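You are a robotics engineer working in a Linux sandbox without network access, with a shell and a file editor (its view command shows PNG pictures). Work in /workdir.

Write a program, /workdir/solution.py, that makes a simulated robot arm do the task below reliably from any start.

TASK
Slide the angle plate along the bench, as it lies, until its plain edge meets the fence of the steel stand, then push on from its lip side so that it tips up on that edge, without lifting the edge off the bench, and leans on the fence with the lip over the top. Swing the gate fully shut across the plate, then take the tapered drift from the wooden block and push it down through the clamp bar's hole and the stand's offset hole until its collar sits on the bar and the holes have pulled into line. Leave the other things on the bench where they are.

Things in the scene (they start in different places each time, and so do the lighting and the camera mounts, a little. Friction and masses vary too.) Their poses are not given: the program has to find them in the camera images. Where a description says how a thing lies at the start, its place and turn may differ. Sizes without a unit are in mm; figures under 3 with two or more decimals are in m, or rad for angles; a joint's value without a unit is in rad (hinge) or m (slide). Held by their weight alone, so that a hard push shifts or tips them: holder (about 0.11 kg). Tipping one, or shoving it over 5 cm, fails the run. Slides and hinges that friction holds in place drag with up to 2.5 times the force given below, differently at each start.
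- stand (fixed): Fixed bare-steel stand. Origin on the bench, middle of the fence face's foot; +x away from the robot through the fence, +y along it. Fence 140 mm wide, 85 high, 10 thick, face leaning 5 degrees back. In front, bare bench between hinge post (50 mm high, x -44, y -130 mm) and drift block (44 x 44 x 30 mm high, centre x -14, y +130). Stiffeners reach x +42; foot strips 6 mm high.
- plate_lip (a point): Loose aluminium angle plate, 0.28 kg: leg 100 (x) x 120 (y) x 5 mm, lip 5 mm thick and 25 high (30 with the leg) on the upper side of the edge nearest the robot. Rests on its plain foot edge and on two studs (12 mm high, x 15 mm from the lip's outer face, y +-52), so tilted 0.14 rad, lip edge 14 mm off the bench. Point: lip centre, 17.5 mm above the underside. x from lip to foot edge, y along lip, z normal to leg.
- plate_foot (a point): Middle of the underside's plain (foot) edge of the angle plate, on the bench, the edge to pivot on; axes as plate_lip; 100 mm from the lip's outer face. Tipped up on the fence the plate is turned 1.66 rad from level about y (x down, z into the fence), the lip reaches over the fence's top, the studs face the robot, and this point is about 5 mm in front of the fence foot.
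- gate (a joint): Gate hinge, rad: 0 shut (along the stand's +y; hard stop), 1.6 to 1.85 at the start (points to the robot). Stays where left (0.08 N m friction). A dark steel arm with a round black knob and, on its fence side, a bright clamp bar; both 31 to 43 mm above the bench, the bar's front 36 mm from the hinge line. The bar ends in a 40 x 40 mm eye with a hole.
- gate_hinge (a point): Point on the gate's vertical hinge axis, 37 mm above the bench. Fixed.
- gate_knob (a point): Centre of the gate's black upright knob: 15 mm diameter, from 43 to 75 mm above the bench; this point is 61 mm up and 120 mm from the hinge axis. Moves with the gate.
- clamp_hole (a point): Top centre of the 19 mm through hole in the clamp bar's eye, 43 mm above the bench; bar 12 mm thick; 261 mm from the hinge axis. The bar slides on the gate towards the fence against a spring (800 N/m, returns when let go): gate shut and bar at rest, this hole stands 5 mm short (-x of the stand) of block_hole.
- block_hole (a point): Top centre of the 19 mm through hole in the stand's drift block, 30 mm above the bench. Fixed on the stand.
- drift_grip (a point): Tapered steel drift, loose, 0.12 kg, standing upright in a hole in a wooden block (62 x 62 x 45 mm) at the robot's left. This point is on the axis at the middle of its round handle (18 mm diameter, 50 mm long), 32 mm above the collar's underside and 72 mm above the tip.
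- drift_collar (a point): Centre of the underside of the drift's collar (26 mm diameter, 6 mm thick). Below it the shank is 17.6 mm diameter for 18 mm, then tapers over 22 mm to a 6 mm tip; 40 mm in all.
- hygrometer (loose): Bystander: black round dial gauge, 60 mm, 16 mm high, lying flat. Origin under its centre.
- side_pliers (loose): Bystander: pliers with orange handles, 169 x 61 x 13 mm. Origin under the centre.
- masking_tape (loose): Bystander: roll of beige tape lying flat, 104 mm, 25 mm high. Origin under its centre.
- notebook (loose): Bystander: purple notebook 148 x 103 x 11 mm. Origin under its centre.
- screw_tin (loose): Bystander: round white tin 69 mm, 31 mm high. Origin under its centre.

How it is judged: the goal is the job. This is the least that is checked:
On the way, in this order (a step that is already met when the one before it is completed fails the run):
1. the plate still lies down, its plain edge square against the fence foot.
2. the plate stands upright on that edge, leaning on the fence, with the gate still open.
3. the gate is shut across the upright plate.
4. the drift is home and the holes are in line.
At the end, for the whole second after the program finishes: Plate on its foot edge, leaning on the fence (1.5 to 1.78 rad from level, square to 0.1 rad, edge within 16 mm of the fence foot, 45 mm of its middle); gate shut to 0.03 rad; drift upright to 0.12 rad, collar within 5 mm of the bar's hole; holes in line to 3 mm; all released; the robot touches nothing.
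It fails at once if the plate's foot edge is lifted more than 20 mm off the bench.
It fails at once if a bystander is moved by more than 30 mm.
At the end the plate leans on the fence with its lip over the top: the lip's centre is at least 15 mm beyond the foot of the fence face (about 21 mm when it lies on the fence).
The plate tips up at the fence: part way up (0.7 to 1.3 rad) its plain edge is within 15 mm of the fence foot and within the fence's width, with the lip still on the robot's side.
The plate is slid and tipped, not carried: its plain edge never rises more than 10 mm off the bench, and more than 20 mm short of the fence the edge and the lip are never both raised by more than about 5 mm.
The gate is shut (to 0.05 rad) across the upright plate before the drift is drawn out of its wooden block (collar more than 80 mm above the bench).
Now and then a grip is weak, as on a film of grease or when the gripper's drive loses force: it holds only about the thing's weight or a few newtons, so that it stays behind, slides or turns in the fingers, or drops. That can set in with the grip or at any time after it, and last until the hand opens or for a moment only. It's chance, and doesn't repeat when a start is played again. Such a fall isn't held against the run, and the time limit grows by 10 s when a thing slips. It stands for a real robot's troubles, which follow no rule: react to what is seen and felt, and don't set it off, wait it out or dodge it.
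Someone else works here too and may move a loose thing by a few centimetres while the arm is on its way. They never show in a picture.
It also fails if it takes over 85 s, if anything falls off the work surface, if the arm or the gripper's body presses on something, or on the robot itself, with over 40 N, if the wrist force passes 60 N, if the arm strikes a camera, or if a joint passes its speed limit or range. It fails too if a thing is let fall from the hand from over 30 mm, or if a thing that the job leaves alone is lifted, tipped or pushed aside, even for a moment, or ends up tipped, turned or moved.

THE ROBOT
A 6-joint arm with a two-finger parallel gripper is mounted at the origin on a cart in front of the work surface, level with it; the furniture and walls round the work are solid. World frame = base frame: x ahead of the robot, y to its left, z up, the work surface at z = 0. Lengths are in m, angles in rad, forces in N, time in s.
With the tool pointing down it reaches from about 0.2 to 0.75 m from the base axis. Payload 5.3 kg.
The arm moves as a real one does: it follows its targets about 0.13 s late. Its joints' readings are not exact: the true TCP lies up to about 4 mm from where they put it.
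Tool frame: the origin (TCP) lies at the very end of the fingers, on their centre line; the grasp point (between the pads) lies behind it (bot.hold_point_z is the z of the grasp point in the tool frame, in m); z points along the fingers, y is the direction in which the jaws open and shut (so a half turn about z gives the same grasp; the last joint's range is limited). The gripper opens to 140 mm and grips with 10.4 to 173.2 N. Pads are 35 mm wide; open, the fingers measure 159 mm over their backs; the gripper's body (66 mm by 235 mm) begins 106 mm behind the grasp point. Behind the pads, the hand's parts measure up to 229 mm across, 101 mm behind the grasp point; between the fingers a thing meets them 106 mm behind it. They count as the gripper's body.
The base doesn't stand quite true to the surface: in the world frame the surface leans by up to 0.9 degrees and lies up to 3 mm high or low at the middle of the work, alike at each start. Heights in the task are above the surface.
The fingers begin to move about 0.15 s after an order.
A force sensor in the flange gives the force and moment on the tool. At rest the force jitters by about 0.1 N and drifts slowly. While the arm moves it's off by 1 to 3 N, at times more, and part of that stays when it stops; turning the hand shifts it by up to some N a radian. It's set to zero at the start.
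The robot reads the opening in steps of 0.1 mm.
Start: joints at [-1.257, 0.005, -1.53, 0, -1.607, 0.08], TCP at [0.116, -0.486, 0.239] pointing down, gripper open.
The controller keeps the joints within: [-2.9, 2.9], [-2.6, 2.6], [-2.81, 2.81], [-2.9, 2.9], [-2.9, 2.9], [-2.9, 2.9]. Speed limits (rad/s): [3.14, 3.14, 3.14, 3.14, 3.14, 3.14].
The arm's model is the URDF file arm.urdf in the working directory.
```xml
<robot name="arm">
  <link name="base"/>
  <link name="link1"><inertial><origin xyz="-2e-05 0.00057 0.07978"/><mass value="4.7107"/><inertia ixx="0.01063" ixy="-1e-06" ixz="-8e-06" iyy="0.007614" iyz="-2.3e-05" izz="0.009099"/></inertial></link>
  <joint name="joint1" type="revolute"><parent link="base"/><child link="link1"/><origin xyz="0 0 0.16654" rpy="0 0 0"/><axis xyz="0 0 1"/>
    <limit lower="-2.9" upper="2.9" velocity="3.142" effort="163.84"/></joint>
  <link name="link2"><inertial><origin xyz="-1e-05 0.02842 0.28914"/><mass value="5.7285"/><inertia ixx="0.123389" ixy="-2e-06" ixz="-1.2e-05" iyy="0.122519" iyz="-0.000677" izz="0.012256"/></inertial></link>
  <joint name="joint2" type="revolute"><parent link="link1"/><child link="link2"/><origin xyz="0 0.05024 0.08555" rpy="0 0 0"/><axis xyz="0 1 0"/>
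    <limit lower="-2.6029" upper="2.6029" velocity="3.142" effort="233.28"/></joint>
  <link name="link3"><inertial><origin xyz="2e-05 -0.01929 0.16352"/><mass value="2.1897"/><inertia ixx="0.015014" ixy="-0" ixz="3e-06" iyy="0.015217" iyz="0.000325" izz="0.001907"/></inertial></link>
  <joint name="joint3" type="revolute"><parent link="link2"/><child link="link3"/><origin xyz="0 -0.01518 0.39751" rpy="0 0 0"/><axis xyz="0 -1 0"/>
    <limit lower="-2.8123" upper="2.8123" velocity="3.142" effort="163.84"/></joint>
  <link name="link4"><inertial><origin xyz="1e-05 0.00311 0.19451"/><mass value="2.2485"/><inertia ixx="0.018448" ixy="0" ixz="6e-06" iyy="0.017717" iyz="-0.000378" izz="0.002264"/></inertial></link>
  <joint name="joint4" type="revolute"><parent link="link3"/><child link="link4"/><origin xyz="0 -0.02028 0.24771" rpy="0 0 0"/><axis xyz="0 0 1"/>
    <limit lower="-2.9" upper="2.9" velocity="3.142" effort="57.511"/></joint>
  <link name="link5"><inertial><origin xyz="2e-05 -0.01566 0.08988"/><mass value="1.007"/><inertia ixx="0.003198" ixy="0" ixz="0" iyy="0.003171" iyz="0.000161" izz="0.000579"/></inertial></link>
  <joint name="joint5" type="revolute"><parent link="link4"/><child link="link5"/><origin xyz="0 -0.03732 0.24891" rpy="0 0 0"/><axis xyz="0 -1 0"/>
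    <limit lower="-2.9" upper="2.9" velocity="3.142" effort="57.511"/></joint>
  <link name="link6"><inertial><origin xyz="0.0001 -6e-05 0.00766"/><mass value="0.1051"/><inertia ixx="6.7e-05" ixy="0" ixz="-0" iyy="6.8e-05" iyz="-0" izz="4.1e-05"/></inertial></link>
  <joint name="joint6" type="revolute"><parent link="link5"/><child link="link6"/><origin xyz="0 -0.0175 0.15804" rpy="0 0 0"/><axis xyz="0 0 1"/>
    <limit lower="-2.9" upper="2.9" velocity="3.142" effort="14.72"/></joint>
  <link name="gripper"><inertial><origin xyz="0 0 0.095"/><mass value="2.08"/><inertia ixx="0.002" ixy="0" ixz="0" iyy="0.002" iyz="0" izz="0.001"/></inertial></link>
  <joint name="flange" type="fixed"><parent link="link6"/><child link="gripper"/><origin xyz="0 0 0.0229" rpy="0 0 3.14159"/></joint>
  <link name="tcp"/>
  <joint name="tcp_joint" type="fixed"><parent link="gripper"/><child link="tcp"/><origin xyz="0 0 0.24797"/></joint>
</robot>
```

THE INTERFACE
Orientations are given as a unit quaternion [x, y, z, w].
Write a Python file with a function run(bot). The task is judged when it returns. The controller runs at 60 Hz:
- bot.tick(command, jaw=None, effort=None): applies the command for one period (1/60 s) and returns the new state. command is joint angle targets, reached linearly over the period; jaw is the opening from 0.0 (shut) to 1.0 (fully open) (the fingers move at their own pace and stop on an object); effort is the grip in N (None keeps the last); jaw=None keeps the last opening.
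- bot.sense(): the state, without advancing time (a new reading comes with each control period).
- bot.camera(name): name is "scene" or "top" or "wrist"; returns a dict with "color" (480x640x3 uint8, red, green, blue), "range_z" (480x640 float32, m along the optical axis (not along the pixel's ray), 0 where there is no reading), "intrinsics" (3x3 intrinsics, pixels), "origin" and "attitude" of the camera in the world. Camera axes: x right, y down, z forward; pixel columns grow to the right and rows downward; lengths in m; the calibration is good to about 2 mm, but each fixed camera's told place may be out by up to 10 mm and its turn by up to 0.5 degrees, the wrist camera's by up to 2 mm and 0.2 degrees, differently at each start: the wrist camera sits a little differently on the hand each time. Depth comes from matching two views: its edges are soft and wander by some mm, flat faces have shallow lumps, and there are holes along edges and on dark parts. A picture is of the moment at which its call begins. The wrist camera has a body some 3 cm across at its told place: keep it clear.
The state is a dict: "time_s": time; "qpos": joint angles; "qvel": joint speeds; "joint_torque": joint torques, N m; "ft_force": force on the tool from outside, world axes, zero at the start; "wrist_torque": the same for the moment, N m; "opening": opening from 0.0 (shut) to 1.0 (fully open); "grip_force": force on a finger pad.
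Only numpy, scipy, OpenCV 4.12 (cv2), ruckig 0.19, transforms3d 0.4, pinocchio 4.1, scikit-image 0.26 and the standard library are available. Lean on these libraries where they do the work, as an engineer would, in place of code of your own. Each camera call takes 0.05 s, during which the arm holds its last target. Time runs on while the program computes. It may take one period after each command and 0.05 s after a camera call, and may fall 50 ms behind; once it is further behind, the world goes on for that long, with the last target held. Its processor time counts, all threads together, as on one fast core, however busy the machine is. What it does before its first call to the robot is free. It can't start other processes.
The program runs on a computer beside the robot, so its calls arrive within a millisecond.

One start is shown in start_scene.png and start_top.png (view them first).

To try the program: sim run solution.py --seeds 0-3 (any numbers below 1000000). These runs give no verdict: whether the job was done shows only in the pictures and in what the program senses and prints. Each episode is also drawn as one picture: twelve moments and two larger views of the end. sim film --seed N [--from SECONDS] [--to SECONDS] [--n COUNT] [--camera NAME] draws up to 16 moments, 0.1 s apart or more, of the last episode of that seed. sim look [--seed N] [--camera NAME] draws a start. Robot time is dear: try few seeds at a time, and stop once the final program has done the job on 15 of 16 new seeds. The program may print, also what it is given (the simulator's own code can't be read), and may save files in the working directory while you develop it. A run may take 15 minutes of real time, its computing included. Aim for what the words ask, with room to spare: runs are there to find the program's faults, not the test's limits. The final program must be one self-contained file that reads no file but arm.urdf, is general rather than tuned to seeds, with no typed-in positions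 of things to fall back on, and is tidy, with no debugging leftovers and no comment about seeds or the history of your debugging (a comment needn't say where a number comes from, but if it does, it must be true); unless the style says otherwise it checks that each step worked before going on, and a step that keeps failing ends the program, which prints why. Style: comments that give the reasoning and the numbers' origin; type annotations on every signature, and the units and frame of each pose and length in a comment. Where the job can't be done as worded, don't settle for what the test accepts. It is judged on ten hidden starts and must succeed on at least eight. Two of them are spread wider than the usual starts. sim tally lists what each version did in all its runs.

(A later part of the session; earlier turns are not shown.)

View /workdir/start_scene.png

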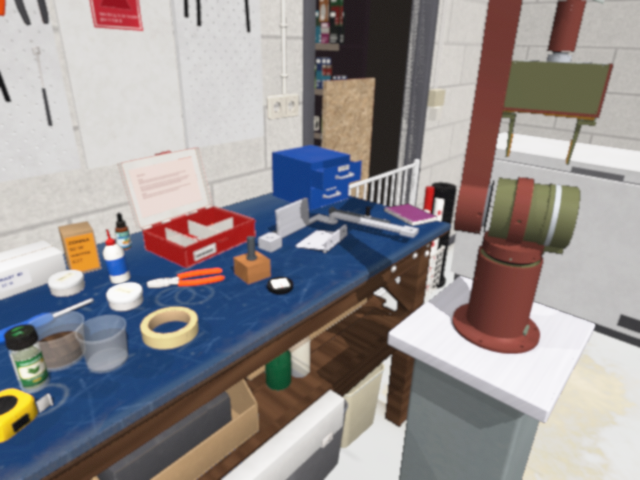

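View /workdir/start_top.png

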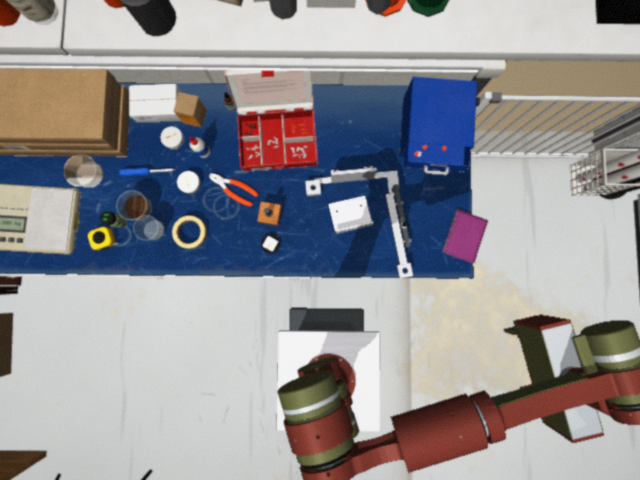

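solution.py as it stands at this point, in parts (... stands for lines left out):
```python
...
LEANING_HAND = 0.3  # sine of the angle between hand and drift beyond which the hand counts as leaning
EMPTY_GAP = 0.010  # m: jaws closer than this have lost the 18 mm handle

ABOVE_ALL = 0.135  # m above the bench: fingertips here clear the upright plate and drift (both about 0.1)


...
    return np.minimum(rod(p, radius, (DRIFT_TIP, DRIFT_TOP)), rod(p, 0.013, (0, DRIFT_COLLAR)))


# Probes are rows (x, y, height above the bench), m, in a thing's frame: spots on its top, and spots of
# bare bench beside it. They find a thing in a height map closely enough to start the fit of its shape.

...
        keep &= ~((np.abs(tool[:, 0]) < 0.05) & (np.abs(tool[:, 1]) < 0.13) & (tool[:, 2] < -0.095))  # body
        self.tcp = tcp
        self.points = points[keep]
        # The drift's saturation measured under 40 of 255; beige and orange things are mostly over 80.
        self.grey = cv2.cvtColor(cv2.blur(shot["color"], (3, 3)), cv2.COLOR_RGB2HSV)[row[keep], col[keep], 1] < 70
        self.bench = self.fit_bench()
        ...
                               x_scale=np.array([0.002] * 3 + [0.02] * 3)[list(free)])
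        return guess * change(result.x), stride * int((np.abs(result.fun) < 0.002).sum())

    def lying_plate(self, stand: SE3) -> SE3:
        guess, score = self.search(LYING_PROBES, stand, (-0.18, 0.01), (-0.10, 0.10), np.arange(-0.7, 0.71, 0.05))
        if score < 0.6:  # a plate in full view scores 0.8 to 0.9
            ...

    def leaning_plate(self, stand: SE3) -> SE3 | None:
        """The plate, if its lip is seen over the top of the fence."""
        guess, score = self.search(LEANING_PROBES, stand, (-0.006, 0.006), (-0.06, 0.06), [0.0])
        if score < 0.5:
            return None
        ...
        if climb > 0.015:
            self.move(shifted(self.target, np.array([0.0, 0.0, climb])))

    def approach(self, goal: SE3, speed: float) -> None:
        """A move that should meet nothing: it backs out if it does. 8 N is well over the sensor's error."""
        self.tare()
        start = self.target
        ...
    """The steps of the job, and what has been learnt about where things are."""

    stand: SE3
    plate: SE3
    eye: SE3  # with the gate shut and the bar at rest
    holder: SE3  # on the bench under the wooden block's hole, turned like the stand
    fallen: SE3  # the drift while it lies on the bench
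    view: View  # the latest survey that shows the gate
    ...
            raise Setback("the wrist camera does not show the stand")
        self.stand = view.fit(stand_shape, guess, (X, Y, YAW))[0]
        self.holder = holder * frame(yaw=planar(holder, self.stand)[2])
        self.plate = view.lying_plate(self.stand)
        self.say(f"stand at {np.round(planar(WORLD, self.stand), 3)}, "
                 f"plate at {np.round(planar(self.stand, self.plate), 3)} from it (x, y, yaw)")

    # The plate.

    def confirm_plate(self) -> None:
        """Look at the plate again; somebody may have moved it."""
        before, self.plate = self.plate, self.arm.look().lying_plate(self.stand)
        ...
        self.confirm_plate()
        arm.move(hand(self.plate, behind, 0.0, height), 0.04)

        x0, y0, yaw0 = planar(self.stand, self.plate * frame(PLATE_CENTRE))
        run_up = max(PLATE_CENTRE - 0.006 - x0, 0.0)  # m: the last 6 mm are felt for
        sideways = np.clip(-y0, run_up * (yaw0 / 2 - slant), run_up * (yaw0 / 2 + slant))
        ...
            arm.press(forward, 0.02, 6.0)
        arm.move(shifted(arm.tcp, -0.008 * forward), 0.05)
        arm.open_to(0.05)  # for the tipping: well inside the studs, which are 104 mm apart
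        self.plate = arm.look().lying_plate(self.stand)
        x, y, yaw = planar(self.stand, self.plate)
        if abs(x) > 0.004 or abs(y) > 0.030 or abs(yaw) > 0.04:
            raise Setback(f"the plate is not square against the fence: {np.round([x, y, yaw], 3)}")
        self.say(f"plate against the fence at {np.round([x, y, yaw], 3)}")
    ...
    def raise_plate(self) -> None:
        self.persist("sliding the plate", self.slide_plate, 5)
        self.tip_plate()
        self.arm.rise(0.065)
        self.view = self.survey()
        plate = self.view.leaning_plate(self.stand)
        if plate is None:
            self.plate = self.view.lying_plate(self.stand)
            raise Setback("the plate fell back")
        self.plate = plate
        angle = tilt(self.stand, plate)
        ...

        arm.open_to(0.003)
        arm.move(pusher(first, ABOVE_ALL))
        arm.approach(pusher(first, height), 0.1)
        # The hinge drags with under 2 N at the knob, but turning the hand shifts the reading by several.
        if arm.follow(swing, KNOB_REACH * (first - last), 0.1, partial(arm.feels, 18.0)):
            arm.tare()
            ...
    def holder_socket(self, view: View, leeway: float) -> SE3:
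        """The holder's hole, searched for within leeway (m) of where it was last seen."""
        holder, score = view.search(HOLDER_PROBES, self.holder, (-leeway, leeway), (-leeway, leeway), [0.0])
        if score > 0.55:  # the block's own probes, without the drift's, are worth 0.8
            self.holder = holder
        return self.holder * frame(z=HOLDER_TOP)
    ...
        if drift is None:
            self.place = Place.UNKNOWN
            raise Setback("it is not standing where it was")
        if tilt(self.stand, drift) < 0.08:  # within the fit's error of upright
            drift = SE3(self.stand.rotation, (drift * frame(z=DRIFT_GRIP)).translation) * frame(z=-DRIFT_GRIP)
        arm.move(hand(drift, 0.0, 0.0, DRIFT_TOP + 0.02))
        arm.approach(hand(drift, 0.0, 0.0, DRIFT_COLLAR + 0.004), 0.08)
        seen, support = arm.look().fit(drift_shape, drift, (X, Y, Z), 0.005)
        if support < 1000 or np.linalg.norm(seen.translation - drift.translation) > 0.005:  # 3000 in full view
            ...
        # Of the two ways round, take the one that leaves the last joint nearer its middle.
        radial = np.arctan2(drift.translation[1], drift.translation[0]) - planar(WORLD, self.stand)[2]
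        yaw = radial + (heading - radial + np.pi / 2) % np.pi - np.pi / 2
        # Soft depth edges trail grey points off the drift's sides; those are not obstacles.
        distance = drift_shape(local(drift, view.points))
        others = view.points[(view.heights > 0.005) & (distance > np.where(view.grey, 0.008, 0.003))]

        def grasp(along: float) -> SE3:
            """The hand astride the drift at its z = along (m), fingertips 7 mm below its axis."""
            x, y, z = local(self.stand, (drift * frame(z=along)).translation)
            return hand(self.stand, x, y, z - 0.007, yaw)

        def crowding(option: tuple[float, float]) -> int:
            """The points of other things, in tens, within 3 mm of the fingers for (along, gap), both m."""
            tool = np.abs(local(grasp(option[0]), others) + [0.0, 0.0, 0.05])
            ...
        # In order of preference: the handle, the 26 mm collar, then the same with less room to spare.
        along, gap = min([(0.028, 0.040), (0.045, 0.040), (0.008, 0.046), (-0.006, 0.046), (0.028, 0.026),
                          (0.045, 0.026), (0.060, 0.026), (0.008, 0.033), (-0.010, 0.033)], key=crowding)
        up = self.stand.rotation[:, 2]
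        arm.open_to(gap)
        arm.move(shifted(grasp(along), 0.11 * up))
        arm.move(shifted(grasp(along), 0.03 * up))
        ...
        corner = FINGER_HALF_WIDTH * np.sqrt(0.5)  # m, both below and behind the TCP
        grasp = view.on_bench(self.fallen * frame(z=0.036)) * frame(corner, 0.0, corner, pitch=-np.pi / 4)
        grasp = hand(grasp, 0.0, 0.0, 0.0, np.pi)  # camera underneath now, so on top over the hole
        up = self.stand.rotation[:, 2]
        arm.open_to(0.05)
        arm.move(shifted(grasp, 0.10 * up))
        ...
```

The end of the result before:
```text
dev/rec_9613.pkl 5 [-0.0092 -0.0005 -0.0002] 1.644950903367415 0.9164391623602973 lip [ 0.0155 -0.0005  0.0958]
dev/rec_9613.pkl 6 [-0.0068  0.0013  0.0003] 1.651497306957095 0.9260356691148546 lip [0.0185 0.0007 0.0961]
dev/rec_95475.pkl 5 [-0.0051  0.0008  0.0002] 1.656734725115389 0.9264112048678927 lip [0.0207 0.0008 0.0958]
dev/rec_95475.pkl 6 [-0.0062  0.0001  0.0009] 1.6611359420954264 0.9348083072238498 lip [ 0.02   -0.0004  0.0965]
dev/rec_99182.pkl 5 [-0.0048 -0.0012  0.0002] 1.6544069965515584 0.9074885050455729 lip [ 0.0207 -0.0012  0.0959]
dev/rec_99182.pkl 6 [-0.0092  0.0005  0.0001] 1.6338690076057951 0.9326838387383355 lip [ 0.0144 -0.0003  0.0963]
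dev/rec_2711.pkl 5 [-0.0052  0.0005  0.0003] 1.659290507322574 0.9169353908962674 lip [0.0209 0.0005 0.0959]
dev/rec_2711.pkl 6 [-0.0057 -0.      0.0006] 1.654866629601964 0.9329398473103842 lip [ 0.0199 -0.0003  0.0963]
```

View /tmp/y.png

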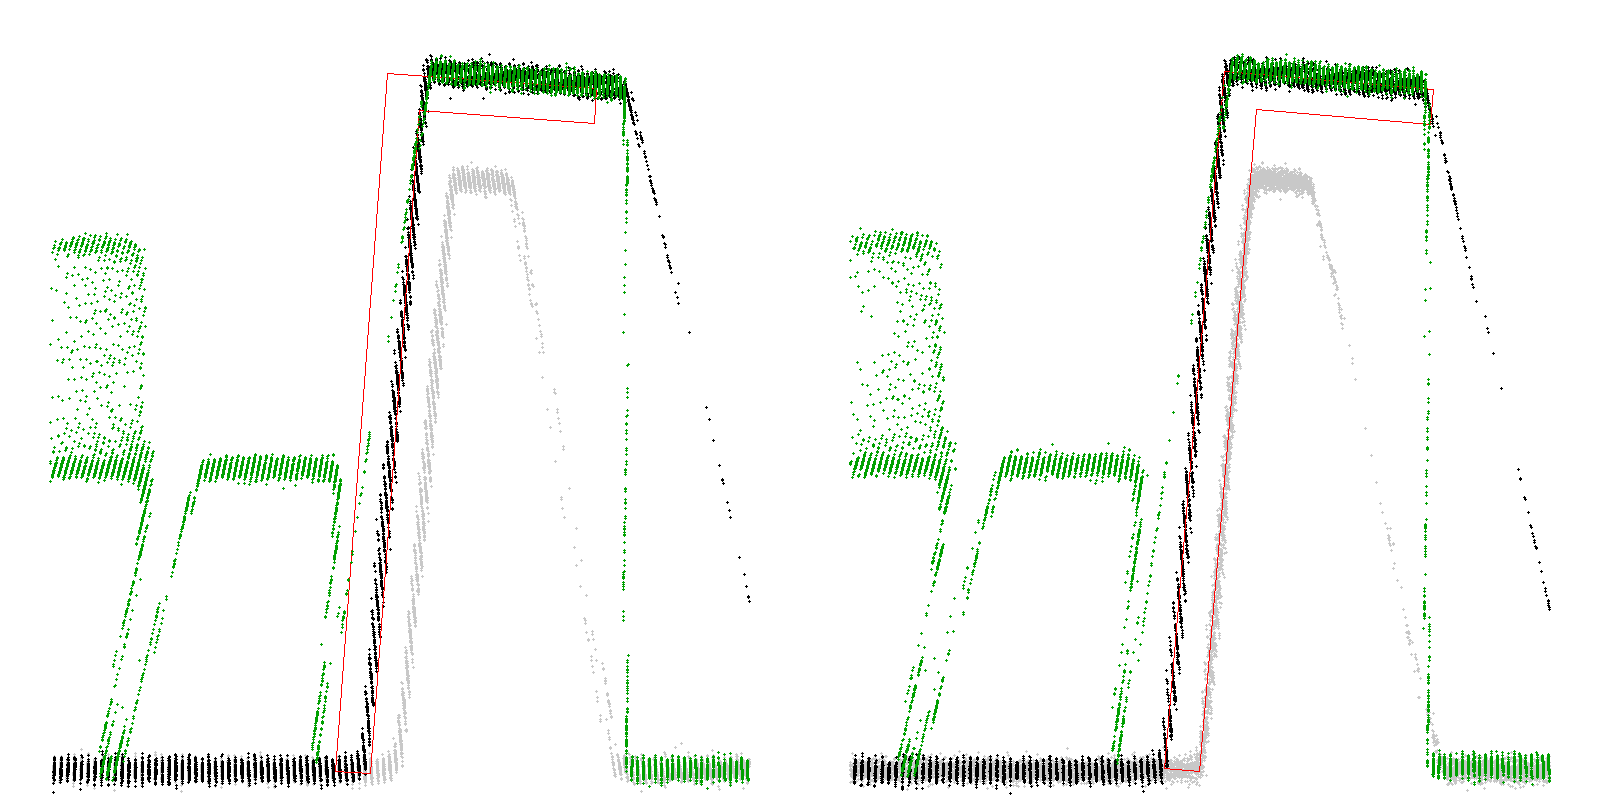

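```bash
cd /workdir; python3 - <<'EOF'
s=open('solution.py').read()
def rep(a,b):
    global s
    assert s.count(a)==1,(s.count(a),a)
    s=s.replace(a,b)
rep("self.search(LEANING_PROBES, stand, (-0.006, 0.006), (-0.06, 0.06), [0.0])","self.search(LEANING_PROBES, stand, (0, 0), (-0.06, 0.06), [0.0])")
rep('''    def lying_plate(self, stand''','''    def obstacles(self, shape: Shape, pose: SE3, trail: float) -> Array:
        """The points (m, world) of everything on the bench but one grey thing. Soft depth edges leave
        a trail of grey points off its sides; those within trail (m) of it are not counted either."""
        points, grey = self.points[self.heights > 0.005], self.grey[self.heights > 0.005]
        return points[shape(local(pose, points)) > np.where(grey, trail, 0.003)]

    def lying_plate(self, stand''')
rep('''# Probes are rows''','''def crowding(obstacles: Array, tcp: SE3, gap: float) -> int:
    """How many points (world), in whole tens, lie between the fingers or within 3 mm of them, with the
    hand at tcp and open by gap (m). Counting in tens lets a few stray points pass."""
    tool = np.abs(local(tcp, obstacles) + [0.0, 0.0, 0.05])  # from the middle of the 0.1 m long fingers
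    room = np.array([FINGER_HALF_WIDTH, gap / 2 + FINGER_THICKNESS, 0.05]) + 0.003
    return int((tool < room).all(1).sum()) // 10


# Probes are rows''')
a=s.index("        # Soft depth edges trail grey"); b=s.index("        def grasp(along")
s=s[:a]+"        others = view.obstacles(drift_shape, drift, 0.008)\n\n"+s[b:]
a=s.index("        def crowding(option"); b=s.index("        up = self.stand.rotation[:, 2]\n        arm.open_to(gap)")
s=s[:a]+'''        # (along, gap), m, in order of preference: the handle, the 26 mm collar, then both with less to spare.
        options = [(0.028, 0.040), (0.045, 0.040), (0.008, 0.046), (-0.006, 0.046),
                   (0.028, 0.026), (0.045, 0.026), (0.060, 0.026), (0.008, 0.033), (-0.010, 0.033)]
        along, gap = options[np.argmin([crowding(others, grasp(along), gap) for along, gap in options])]
'''+s[b:]
a=s.index("    def confirm_plate"); b=s.index("        x0, y0, yaw0 = planar(self.stand, self.plate * frame(PLATE_CENTRE))")
s=s[:a]+'''    def see_plate(self, view: View) -> None:
        """Take the lying plate's pose, and what stands round it, from a picture."""
        self.plate = view.lying_plate(self.stand)
        self.around_plate = view.obstacles(lying_plate_shape, self.plate, 0.015)

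    def confirm_plate(self) -> None:
        """Look at the plate again; somebody may have moved it."""
        before = self.plate
        self.see_plate(self.arm.look())
        x, y, yaw = planar(before, self.plate)
        if np.hypot(x, y) > 0.005 or abs(yaw) > 0.05:
            raise Setback("the plate is not where it was")

    def centre_plate(self, offset: float) -> None:
        """Take out the plate's offset (m, stand y) by pushing its side with the back of a finger,
        if there is room for the fingers beside it."""
        arm, side = self.arm, np.sign(offset)
        beside = side * (PLATE_HALF_WIDTH + FINGER_THICKNESS)  # m, plate y of the TCP on contact
        height = 0.004  # m, fingertips: the leg's side is only 8 to 13 mm up here
        landing = hand(self.plate, PLATE_CENTRE, beside + side * 0.008, height)
        if crowding(self.around_plate, landing, 0.0) > 1:
            return
        arm.open_to(0.0)
        arm.move(landing * frame(z=height - ABOVE_PLATE))
        self.confirm_plate()
        arm.approach(landing)
        arm.move(hand(self.plate, PLATE_CENTRE, beside - offset, height), 0.04, partial(arm.feels, 8.0))
        arm.move(shifted(arm.target, side * 0.005 * self.plate.rotation[:, 1]))
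        arm.rise(ABOVE_PLATE)
        self.see_plate(self.survey())

    def slide_plate(self) -> None:
        """Push the lip with the sides of both fingers. Set wide apart they make the plate follow the
        hand, so it can be turned square and brought to the middle of the fence on the way."""
        arm = self.arm
        height = 0.022  # m, fingertips: on the lip's face (14 to 44 mm), above the low bystanders
        behind = -0.098 - FINGER_HALF_WIDTH  # m, plate x of the TCP on contact at that height
        slant = 0.4  # sideways per forward travel that the fingers' friction is trusted with
        arm.rise(ABOVE_PLATE)
        x0, y0, _ = planar(self.stand, self.plate * frame(PLATE_CENTRE))
        if abs(y0) - slant * (PLATE_CENTRE - x0) > 0.015:  # m that would be left over at the fence
            self.centre_plate(y0)
        landing = hand(self.plate, behind - 0.008, 0.0, height)
        # As wide as the open gate's bar leaves room for.
        arm.open_to(next((gap for gap in (0.085, 0.065) if crowding(self.around_plate, landing, gap) <= 1), 0.045))
        arm.move(hand(self.plate, behind - 0.012, 0.0, ABOVE_PLATE))
        self.confirm_plate()
        arm.approach(hand(self.plate, behind - 0.008, 0.0, height))
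        self.confirm_plate()
        arm.move(hand(self.plate, behind, 0.0, height), 0.04)

'''+s[b:]
rep("        self.plate = view.lying_plate(self.stand)\n        self.say(f\"stand","        self.see_plate(view)\n        self.say(f\"stand")
rep("        self.plate = arm.look().lying_plate(self.stand)\n","        self.see_plate(arm.look())\n")
rep("            self.plate = self.view.lying_plate(self.stand)\n","            self.see_plate(self.view)\n")
rep("abs(y) > 0.030 or","abs(y) > 0.035 or")
rep("        self.arm.rise(0.065)\n","")
rep("ABOVE_ALL = 0.135","ABOVE_PLATE = 0.065  # m above the bench: fingertips here clear the lying plate's lip (0.044)\nABOVE_ALL = 0.135")
rep("    plate: SE3\n","    plate: SE3\n    around_plate: Array  # m, world: points of the other things near the lying plate\n")
rep('''    def approach(self, goal: SE3, speed: float) -> None:
        """A move that should meet nothing: it backs out if it does. 8 N is well over the sensor's error."""''','''    def approach(self, goal: SE3, speed: float = 0.05) -> None:
        """A move that should meet nothing, and backs out if it does. It is slow because the arm runs on
        for its lag after a touch; 8 N is well over the sensor's error."""''')
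rep("arm.approach(hand(drift, 0.0, 0.0, DRIFT_COLLAR + 0.004), 0.08)","arm.approach(hand(drift, 0.0, 0.0, DRIFT_COLLAR + 0.004))")
rep("arm.move(hand(drift, 0.0, 0.0, DRIFT_TOP + 0.02))","arm.move(hand(drift, 0.0, 0.0, DRIFT_TOP + 0.015))")
rep("        arm.approach(pusher(first, height), 0.1)\n","        arm.move(pusher(first, 0.09))\n        arm.approach(pusher(first, height))\n")
rep("# The drift's saturation measured under 40 of 255; beige and orange things are mostly over 80.","# The drift's median saturation measured under 40 of 255; the beige tape's was about 80 or more.")
rep("are worth 0.8","are worth up to 0.8")
rep("# within the fit's error of upright","# rad: the fit reads up to 0.04 on an upright drift")
open('solution.py','w').write(s)
EOF
awk 'length>120{print FILENAME": "FNR": "length}' solution.py; sed -n '/^# -* job/,$p' solution.py
```

```text
solution.py: 338: 121
solution.py: 372: 121
solution.py: 580: 123
solution.py: 711: 121
solution.py: 770: 121
solution.py: 808: 122
# ------------------------------------------------------------------------------------------ job

class Job:
    """The steps of the job, and what has been learnt about where things are."""

    stand: SE3
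    plate: SE3
    around_plate: Array  # m, world: points of the other things near the lying plate
    eye: SE3  # with the gate shut and the bar at rest
    holder: SE3  # on the bench under the wooden block's hole, turned like the stand
    fallen: SE3  # the drift while it lies on the bench
    view: View  # the latest survey that shows the gate

    def __init__(self, arm: Arm) -> None:
        self.arm = arm
        self.place = Place.HOLDER

    def say(self, text: str) -> None:
        print(f"{self.arm.state['time_s']:5.1f} s  {text}")

    def persist(self, name: str, step: Callable[[], None], attempts: int) -> None:
        for _ in range(attempts):
            try:
                return step()
            except Setback as why:
                self.say(f"{name}: {why}")
        raise Failure(f"{name} did not work in {attempts} attempts")

    def survey(self) -> View:
        """Look from where the camera takes in the fence, the block, the gate and the plate at once."""
        self.arm.move(hand(self.stand, -0.125, 0.0, 0.19))
        return self.arm.look()

    def find_things(self) -> None:
        view = self.arm.look("top")
        # Searched: the arm's reach. The true stand and holder score over 0.7, other things under 0.5.
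        self.stand, score = view.search(STAND_PROBES, WORLD, (0.3, 0.75), (-0.5, 0.5), np.arange(-0.7, 0.71, 0.05))
        if score < 0.55:
            raise Setback("the top camera does not show the stand")
        holder, _ = view.search(HOLDER_PROBES, WORLD, (0.2, 0.75), (-0.1, 0.7), [0.0])
        view = self.survey()
        # The top camera's 10 mm and 0.5 degrees put things out by up to about 25 mm.
        guess, score = view.search(STAND_PROBES, self.stand, (-0.036, 0.036), (-0.036, 0.036), np.arange(-0.09, 0.1, 0.03))
        if score < 0.6:
            raise Setback("the wrist camera does not show the stand")
        self.stand = view.fit(stand_shape, guess, (X, Y, YAW))[0]
        self.holder = holder * frame(yaw=planar(holder, self.stand)[2])
        self.see_plate(view)
        self.say(f"stand at {np.round(planar(WORLD, self.stand), 3)}, "
                 f"plate at {np.round(planar(self.stand, self.plate), 3)} from it (x, y, yaw)")

    # The plate.

    def see_plate(self, view: View) -> None:
        """Take the lying plate's pose, and what stands round it, from a picture."""
        self.plate = view.lying_plate(self.stand)
        self.around_plate = view.obstacles(lying_plate_shape, self.plate, 0.015)

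    def confirm_plate(self) -> None:
        """Look at the plate again; somebody may have moved it."""
        before = self.plate
        self.see_plate(self.arm.look())
        x, y, yaw = planar(before, self.plate)
        if np.hypot(x, y) > 0.005 or abs(yaw) > 0.05:
            raise Setback("the plate is not where it was")

    def centre_plate(self, offset: float) -> None:
        """Take out the plate's offset (m, stand y) by pushing its side with the back of a finger,
        if there is room for the fingers beside it."""
        arm, side = self.arm, np.sign(offset)
        beside = side * (PLATE_HALF_WIDTH + FINGER_THICKNESS)  # m, plate y of the TCP on contact
        height = 0.004  # m, fingertips: the leg's side is only 8 to 13 mm up here
        landing = hand(self.plate, PLATE_CENTRE, beside + side * 0.008, height)
        if crowding(self.around_plate, landing, 0.0) > 1:
            return
        arm.open_to(0.0)
        arm.move(landing * frame(z=height - ABOVE_PLATE))
        self.confirm_plate()
        arm.approach(landing)
        arm.move(hand(self.plate, PLATE_CENTRE, beside - offset, height), 0.04, partial(arm.feels, 8.0))
        arm.move(shifted(arm.target, side * 0.005 * self.plate.rotation[:, 1]))
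        arm.rise(ABOVE_PLATE)
        self.see_plate(self.survey())

    def slide_plate(self) -> None:
        """Push the lip with the sides of both fingers. Set wide apart they make the plate follow the
        hand, so it can be turned square and brought to the middle of the fence on the way."""
        arm = self.arm
        height = 0.022  # m, fingertips: on the lip's face (14 to 44 mm), above the low bystanders
        behind = -0.098 - FINGER_HALF_WIDTH  # m, plate x of the TCP on contact at that height
        slant = 0.4  # sideways per forward travel that the fingers' friction is trusted with
        arm.rise(ABOVE_PLATE)
        x0, y0, _ = planar(self.stand, self.plate * frame(PLATE_CENTRE))
        if abs(y0) - slant * (PLATE_CENTRE - x0) > 0.015:  # m that would be left over at the fence
            self.centre_plate(y0)
        landing = hand(self.plate, behind - 0.008, 0.0, height)
        # As wide as the open gate's bar leaves room for.
        arm.open_to(next((gap for gap in (0.085, 0.065) if crowding(self.around_plate, landing, gap) <= 1), 0.045))
        arm.move(hand(self.plate, behind - 0.012, 0.0, ABOVE_PLATE))
        self.confirm_plate()
        arm.approach(hand(self.plate, behind - 0.008, 0.0, height))
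        self.confirm_plate()
        arm.move(hand(self.plate, behind, 0.0, height), 0.04)

        x0, y0, yaw0 = planar(self.stand, self.plate * frame(PLATE_CENTRE))
        run_up = max(PLATE_CENTRE - 0.006 - x0, 0.0)  # m: the last 6 mm are felt for
        sideways = np.clip(-y0, run_up * (yaw0 / 2 - slant), run_up * (yaw0 / 2 + slant))

        def steer(s: float) -> SE3:
            centre = self.stand * frame(x0 + s * run_up, y0 + s * sideways, 0.0, (1 - s) * yaw0)
            return hand(centre, behind - PLATE_CENTRE, 0.0, height)

        # Sliding takes 1 to 2 N, so 6 N means the fence.
        forward = self.stand.rotation[:, 0]
        if arm.follow(steer, run_up + PLATE_HALF_WIDTH * abs(yaw0), 0.05, partial(arm.feels, 8.0)):
            arm.press(forward, 0.02, 6.0)
        arm.move(shifted(arm.tcp, -0.008 * forward), 0.05)
        arm.open_to(0.05)  # for the tipping: well inside the studs, which are 104 mm apart
        self.see_plate(arm.look())
        x, y, yaw = planar(self.stand, self.plate)
        if abs(x) > 0.004 or abs(y) > 0.035 or abs(yaw) > 0.04:
            raise Setback(f"the plate is not square against the fence: {np.round([x, y, yaw], 3)}")
        self.say(f"plate against the fence at {np.round([x, y, yaw], 3)}")

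    def tip_plate(self) -> None:
        """Push on the lip's lower corner with the upright sides of the fingers, and go with it along
        its arc. A steady force towards the plain edge keeps that edge down in the fence's corner and
        gives the friction that starts the lip rising; once it is steep, pushing level is enough."""
        arm = self.arm
        base = self.plate * frame(yaw=-planar(self.stand, self.plate)[2])
        forward = base.rotation[:, 0]
        steep = 1.1  # rad: from here the corner slides up the fingers, for friction up to tan(1.1) = 2
        thrust = 7.0  # N: lifting the lip takes about 1 N upwards, so friction of 0.2 will do

        def corner(angle: float) -> Array:
            """The lip's lower corner (m, frame base) while the top of the plain edge touches the fence."""
            edge = SHEET * (np.cos(angle) * np.tan(FENCE_LEAN) - np.sin(angle))
            return np.array([edge - LEG * np.cos(angle), 0.0, LEG * np.sin(angle)])

        # Fingertips 5 mm above the bench reach 9 mm below the corner.
        arm.approach(hand(base, corner(LYING)[0] - FINGER_HALF_WIDTH - 0.005, 0.0, 0.005), 0.03)
        arm.tare()
        if not arm.press(forward, 0.015, 4.5, 0.006):
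            raise Setback("the fence is not felt behind the plate")
        start, correction = arm.target, np.zeros(3)

        def arc(s: float) -> SE3:
            # The plate falls onto the fence by itself, so the fingers stop just short of it.
            angle = LYING + s * (LEANING - 0.03 - LYING)
            outward = base.rotation @ [-np.cos(angle), 0.0, np.sin(angle)]
            excess = arm.force @ outward - thrust
            if angle < steep or excess > 0:
                correction[:] += YIELD * excess * DT * outward
            offset = corner(angle)
            offset[2] = min(offset[2], corner(steep)[2])
            return shifted(start, base.rotation @ (offset - corner(LYING)) + correction)

        arm.follow(arc, LEG * (LEANING - LYING), 0.04, partial(arm.feels, 25.0))
        arm.wait(1.5 * LAG)
        arm.move(shifted(arm.target, -0.04 * forward), 0.15)

    def raise_plate(self) -> None:
        self.persist("sliding the plate", self.slide_plate, 5)
        self.tip_plate()
        self.view = self.survey()
        plate = self.view.leaning_plate(self.stand)
        if plate is None:
            self.see_plate(self.view)
            raise Setback("the plate fell back")
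        self.plate = plate
        angle = tilt(self.stand, plate)
        if abs(angle - LEANING) > 0.1:
            raise Failure(f"the plate stands at {angle:.2f} rad and does not lie on the fence")
        self.say(f"plate leans on the fence at {angle:.2f} rad, edge at {local(self.stand, plate.translation).round(3)}")

    # The gate.

    def shut_gate(self) -> None:
        """Push the knob round with the sides of the nearly shut fingers until the hard stop is felt."""
        arm = self.arm
        hinge = self.stand * frame(*HINGE)
        forward = self.stand.rotation[:, 0]

        def pusher(angle: float, z: float) -> SE3:
            """The hand behind the knob at a gate angle. It turns with the gate, which keeps its long
            body in front of the stand, but by 1.3 rad at most, for the sake of the last joint's range."""
            knob = hinge * frame(yaw=angle) * frame(y=KNOB_REACH, yaw=min(angle, 1.3) - angle)
            return hand(knob, -KNOB_RADIUS - FINGER_HALF_WIDTH, 0.0, z)

        height = 0.054  # m, fingertips: 11 mm above the gate's arm, 21 mm below the knob's top
        first, last = planar(hinge, self.view.gate(self.stand))[2] + 0.09, 0.05  # rad: 11 mm behind, 6 mm short

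        def swing(s: float) -> SE3:
            return pusher(first + s * (last - first), height)

        arm.open_to(0.003)
        arm.move(pusher(first, ABOVE_ALL))
        arm.move(pusher(first, 0.09))
        arm.approach(pusher(first, height))
        # The hinge drags with under 2 N at the knob, but turning the hand shifts the reading by several.
        if arm.follow(swing, KNOB_REACH * (first - last), 0.1, partial(arm.feels, 18.0)):
            arm.tare()
            arm.press(forward, 0.016, 5.0)
        arm.move(shifted(arm.tcp, -0.010 * arm.tcp.rotation[:, 0]), 0.1)
        arm.rise(ABOVE_ALL)
        arm.open_to(0.06)
        arm.move(hand(self.stand, BLOCK[0] - 0.04, BLOCK[1] - 0.03, ABOVE_ALL))
        view = arm.look()
        gate = view.gate(self.stand)
        angle = planar(hinge, gate)[2]
        if angle > GATE_SHUT:
            self.view = self.survey()
            raise Setback(f"the gate is still {angle:.3f} rad open")
        if view.leaning_plate(self.stand) is None:
            raise Failure("the plate no longer leans on the fence")
        self.eye = view.fit(eye_shape, gate * frame(*EYE), (X, Y))[0]
        self.say(f"gate shut to {angle:.3f} rad")

    # The drift, standing.

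    def holder_socket(self, view: View, leeway: float) -> SE3:
        """The holder's hole, searched for within leeway (m) of where it was last seen."""
        holder, score = view.search(HOLDER_PROBES, self.holder, (-leeway, leeway), (-leeway, leeway), [0.0])
        if score > 0.55:  # the block's own probes, without the drift's, are worth up to 0.8
            self.holder = holder
        return self.holder * frame(z=HOLDER_TOP)

    def draw_drift(self) -> SE3:
        """Take the standing drift by its handle and draw it out; returns its pose in the tool frame.
        The fingertips stay 4 mm above the collar, so if the grip is weak they can still push on that."""
        arm = self.arm
        in_holder = self.place is Place.HOLDER
        arm.move(hand(self.holder, -0.02, 0.0, ABOVE_ALL) if in_holder else hand(self.eye, -0.02, 0.0, ABOVE_ALL + 0.02))
        view = arm.look()
        drift = view.standing_drift(self.holder_socket(view, 0.07) if in_holder else self.eye * frame(z=BAR_TOP))
        if drift is None:
            self.place = Place.UNKNOWN
            raise Setback("it is not standing where it was")
        if tilt(self.stand, drift) < 0.08:  # rad: the fit reads up to 0.04 on an upright drift
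            drift = SE3(self.stand.rotation, (drift * frame(z=DRIFT_GRIP)).translation) * frame(z=-DRIFT_GRIP)
        arm.move(hand(drift, 0.0, 0.0, DRIFT_TOP + 0.015))
        arm.approach(hand(drift, 0.0, 0.0, DRIFT_COLLAR + 0.004))
        seen, support = arm.look().fit(drift_shape, drift, (X, Y, Z), 0.005)
        if support < 1000 or np.linalg.norm(seen.translation - drift.translation) > 0.005:  # 3000 in full view
            raise Setback("it has been moved")
        grasp = hand(seen, 0.0, 0.0, DRIFT_COLLAR + 0.004)
        arm.move(grasp, 0.05)
        arm.grip(60.0)

        # See that it comes along while its tip is still in the hole, where it can simply be put back.
        expected, axis = arm.tcp.actInv(seen), seen.rotation[:, 2]
        arm.move(shifted(grasp, 0.028 * axis), 0.1)
        held = arm.look().held_drift(expected)
        slip, squeeze = np.linalg.norm(held.translation - expected.translation), arm.state["grip_force"]
        if slip > 0.004 or squeeze < arm.effort / 3 or arm.is_empty():
            arm.tare()
            arm.press(-axis, max(0.028 - slip, 0.0), 5.0, 0.03)
            arm.release(0.06)
            raise Setback(f"weak grip ({slip * 1000:.0f} mm of slip, {squeeze:.0f} N on the pads)")
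        arm.move(shifted(grasp, 0.075 * axis), 0.15)
        return held

    # The drift, fallen.

    def lying_drift(self, view: View) -> SE3 | None:
        """The drift lying anywhere in a picture. The stand, the shut gate and the plate are grey too."""
        candidates = view.heights > 0.01
        points = local(self.stand, view.points[candidates])
        rear = box(points, (0.0, 0.045), (-0.075, 0.075), (0.0, 0.11))  # the stiffeners
        plate = plate_shape(local(self.stand.actInv(self.plate), points))
        candidates[candidates] = np.minimum.reduce([rear, plate, stand_shape(points), gate_shape(points - HINGE)]) > 0.005
        return view.fallen_drift(candidates)

    def search_drift(self) -> None:
        """Find out where the drift has got to, and shut the gate again if its fall has knocked it."""
        arm = self.arm
        self.view = view = self.survey()
        if view.standing_drift(self.eye * frame(z=BAR_TOP)) is not None:
            self.place = Place.EYE
            return
        if planar(self.stand, view.gate(self.stand))[2] > GATE_SHUT:
            self.persist("shutting the gate", self.shut_gate, 3)
        x, y, _ = planar(self.stand, self.holder)
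        # From 0.27 m up a picture covers about 0.7 m of the bench's length.
        lookouts = [hand(self.stand, -0.1, (y + BLOCK[1]) / 2, 0.27), hand(self.stand, x - 0.08, y, 0.27),
                    hand(self.stand, -0.1, -0.1, 0.27)]
        for lookout in [None, *lookouts]:
            if lookout is not None:
                arm.move(lookout)
                view = arm.look()
            if view.standing_drift(self.holder_socket(view, 0.15)) is not None:
                self.place = Place.HOLDER
                return
            fallen = self.lying_drift(view)
            if fallen is not None:
                self.place, self.fallen = Place.BENCH, fallen
                return
        raise Setback("it is nowhere to be seen")

    def watch_fallen(self) -> View:
        """Follow the fallen drift from close above until two pictures in a row agree: it may roll."""
        for _ in range(8):
            x, y, _ = planar(self.stand, self.fallen)
            self.arm.move(hand(self.stand, x - 0.05, y, ABOVE_ALL))
            view = self.arm.look()
            before, seen = self.fallen, self.lying_drift(view)
            if seen is None:
                self.place = Place.UNKNOWN
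                raise Setback("the fallen drift is no longer seen")
            self.fallen = seen
            if np.linalg.norm(seen.translation - before.translation) < 0.004:
                return view
        raise Setback("the fallen drift keeps rolling")

    def move_fallen(self, view: View, spot: SE3) -> None:
        """Pick the fallen drift up from above and lay it on spot, its tip along that frame's x."""
        arm, drift = self.arm, self.fallen
        heading = planar(self.stand, drift)[2]
        # Of the two ways round, take the one that leaves the last joint nearer its middle.
        radial = np.arctan2(drift.translation[1], drift.translation[0]) - planar(WORLD, self.stand)[2]
        yaw = radial + (heading - radial + np.pi / 2) % np.pi - np.pi / 2
        others = view.obstacles(drift_shape, drift, 0.008)

        def grasp(along: float) -> SE3:
            """The hand astride the drift at its z = along (m), fingertips 7 mm below its axis."""
            x, y, z = local(self.stand, (drift * frame(z=along)).translation)
            return hand(self.stand, x, y, z - 0.007, yaw)

        # (along, gap), m, in order of preference: the handle, the 26 mm collar, then both with less to spare.
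        options = [(0.028, 0.040), (0.045, 0.040), (0.008, 0.046), (-0.006, 0.046),
                   (0.028, 0.026), (0.045, 0.026), (0.060, 0.026), (0.008, 0.033), (-0.010, 0.033)]
        along, gap = options[np.argmin([crowding(others, grasp(along), gap) for along, gap in options])]
        up = self.stand.rotation[:, 2]
        arm.open_to(gap)
        arm.move(shifted(grasp(along), 0.11 * up))
        arm.move(shifted(grasp(along), 0.03 * up))
        arm.approach(grasp(along), 0.03)
        arm.grip(60.0)
        arm.rise(0.12)  # m: the drift then passes over the upright plate
        # Turn in two halves, so that the hand goes the way that the last joint allows.
        final = (planar(self.stand, spot)[2] + yaw - heading + np.pi) % (2 * np.pi) - np.pi
        x, y, _ = planar(self.stand, spot * frame(-along))
        arm.move(hand(self.stand, x, y, 0.12, (yaw + final) / 2), 0.3)
        arm.move(hand(self.stand, x, y, 0.05, final), 0.3)
        arm.tare()
        if arm.is_empty():
            self.place = Place.UNKNOWN
            raise Setback("it slipped out of the fingers")
        if arm.move(hand(self.stand, x, y, 0.012, final), 0.04, partial(arm.feels, 4.0, -up)):
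            arm.press(-up, 0.016, 3.0, 0.01)
        arm.release(0.05)
        arm.rise(0.06)
        self.fallen = spot * frame(z=0.013, pitch=-np.pi / 2)

    def pick_fallen(self) -> SE3:
        """Take up the fallen drift so that it can be held upright; returns its pose in the tool frame.
        The hand grips leaning 45 degrees towards the handle, and will lean 45 degrees the other way
        with the drift upright. That needs room, so it is done on the bench that the plate has left
        bare, with the hand leaning to the right and back, away from the stand."""
        arm = self.arm
        spot = self.stand * frame(-0.14, yaw=np.pi / 3)
        view = self.watch_fallen()
        x, y, yaw = planar(spot, self.fallen)
        if np.hypot(x, y) > 0.03 or abs(yaw) > 0.3:
            self.move_fallen(view, spot)
            view = self.watch_fallen()
            x, y, yaw = planar(spot, self.fallen)
            if np.hypot(x, y) > 0.05 or abs(yaw) > 0.5:
                raise Setback("it did not stay where it was laid")
        # The pads' lowest corners go down to the bench, 36 mm from the collar; their other corners
        # then end 11 mm above the collar's underside and will clear the bar.
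        corner = FINGER_HALF_WIDTH * np.sqrt(0.5)  # m, both below and behind the TCP
        grasp = view.on_bench(self.fallen * frame(z=0.036)) * frame(corner, 0.0, corner, pitch=-np.pi / 4)
        grasp = hand(grasp, 0.0, 0.0, 0.0, np.pi)  # camera underneath now, so on top over the hole
        up = self.stand.rotation[:, 2]
        arm.open_to(0.05)
        arm.move(shifted(grasp, 0.10 * up))
        arm.move(shifted(grasp, 0.03 * up))
        arm.approach(shifted(grasp, 0.005 * up), 0.04)
        arm.press(-up, 0.014, 3.0, 0.01)
        arm.step(arm.tcp)
        arm.grip(120.0)  # only 20 mm of the handle is between the pads
        held = arm.tcp.actInv(self.fallen)
        arm.rise(ABOVE_ALL)
        return held

    # The drift, into the holes.

    def upright(self, eye: SE3, at: Sequence[float], held: SE3) -> SE3:
        """The hand pose that puts the drift (held: in the tool frame) upright with its collar at `at`
        (m, eye frame). A hand that has to lean for that leans to the left and back, where there is room."""
        lean = -held.rotation[2, 0]  # sine of the hand's lean towards the drift's +x
        spin = np.radians(110 if lean > 0 else -70) if abs(lean) > LEANING_HAND else 0.0
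        return eye * frame(*at, yaw=spin) * held.inverse()

    def push_home(self, eye: SE3, aim: float, held: SE3) -> float:
        """Push the drift down from just above the bar, at eye x = aim (m), until something stops it;
        returns the collar's height over the bar (m). The hand gives way sideways, so that the block's
        hole guides the taper while that pulls the bar over."""
        arm = self.arm
        at = np.array([aim, 0.0, BAR_TOP - DRIFT_TIP + 0.005])
        arm.move(self.upright(eye, at, held), 0.1)
        arm.tare()
        seated = 18.0  # N: drawing the bar over measured under 6 N
        for _ in range(round(8.0 / DT)):
            force, tcp = arm.force @ eye.rotation, eye.actInv(arm.tcp)
            fingertip = tcp.translation[2] - FINGER_HALF_WIDTH * abs(tcp.rotation[2, 0])
            if force[2] > seated or fingertip < BAR_TOP + 0.002 or arm.is_empty():
                break
            # Slowly for the last millimetres and under load, or the lag would overshoot the force.
            speed = min(np.interp(at[2] - BAR_TOP, [0.002, 0.008], [0.006, 0.022]), 0.001 * (seated + 4 - force[2]))
            at += DT * np.array([YIELD * force[0], YIELD * force[1], -speed])
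            arm.step(self.upright(eye, at, held))
        return local(eye, (arm.tcp * held).translation)[2] - BAR_TOP

    def insert_drift(self, held: SE3) -> None:
        """Carry the drift (held: in the tool frame) to the eye, push it down and let go."""
        arm = self.arm
        # The tip travels 45 mm above the bar: about as far as the drift can slip down without dropping.
        height = BAR_TOP - DRIFT_TIP + 0.045  # m, collar
        for _ in range(3):
            # A leaning hand would hide the hole, so it looks from beside it.
            aside = (-0.05, 0.015) if abs(held.rotation[2, 0]) > LEANING_HAND else (0.0, 0.0)
            arm.move(self.upright(self.eye, (*aside, height), held), 0.3)
            # Drift and hole are measured in one picture, so the errors of arm and camera cancel.
            view = arm.look()
            if arm.is_empty():
                raise Setback("it slipped out of the fingers")
            before, held = held, view.held_drift(held)
            if np.linalg.norm(held.translation - before.translation) > 0.004:
                self.say("the drift has shifted in the fingers")
                arm.effort = 150.0
            eye = view.fit(eye_shape, view.on_bench(self.eye), (X, Y))[0]
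            # Midway between the two holes the 6 mm tip has most room in both.
            aim = (HOLE_OFFSET + max(planar(eye, self.eye)[0], 0.0)) / 2
            if any(aside):
                arm.move(self.upright(eye, (aim, 0.0, height - 0.02), held), 0.15)
            if self.push_home(eye, aim, held) < 0.022 or arm.is_empty():  # the tip is 5 mm into the block
                self.place = Place.EYE
                arm.release(0.06)
                arm.move(arm.target * frame(z=-0.075), 0.2)
                return
            self.say("the drift's tip missed a hole")
            arm.step(arm.tcp)
            arm.move(shifted(arm.target, np.array([0.0, 0.0, 0.03])), 0.1)
        raise Failure("the drift does not go into the holes")

    def pin_gate(self) -> None:
        arm = self.arm
        arm.open_to(0.06)
        arm.rise(ABOVE_ALL)
        if self.place is Place.UNKNOWN:
            self.search_drift()
        held = self.pick_fallen() if self.place is Place.BENCH else self.draw_drift()
        self.place = Place.UNKNOWN
        self.insert_drift(held)

        # With the collar down, the 17.6 mm shank is in both 19 mm holes, so they are in line.
        arm.move(hand(self.eye, -0.02, 0.0, ABOVE_ALL + 0.02))
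        socket = self.eye * frame(z=BAR_TOP)
        drift = arm.look().standing_drift(socket)
        if drift is None:
            self.place = Place.UNKNOWN
            raise Setback("it is not in the eye")
        proud, lean = local(socket, drift.translation)[2], tilt(socket, drift)
        report = f"collar {proud * 1000:.1f} mm above the bar, leaning {lean:.2f} rad"
        if proud > 0.0025 or lean > 0.1:
            raise Setback(f"it is not home: {report}")
        self.say(f"drift home: {report}")


def run(bot: Any) -> None:
    job = Job(Arm(bot))
    try:
        job.persist("finding the things", job.find_things, 2)
        job.persist("raising the plate", job.raise_plate, 3)
        job.persist("shutting the gate", job.shut_gate, 3)
        job.persist("placing the drift", job.pin_gate, 6)
        job.say("done")
    except Failure as why:
        job.say(f"giving up: {why}")
```

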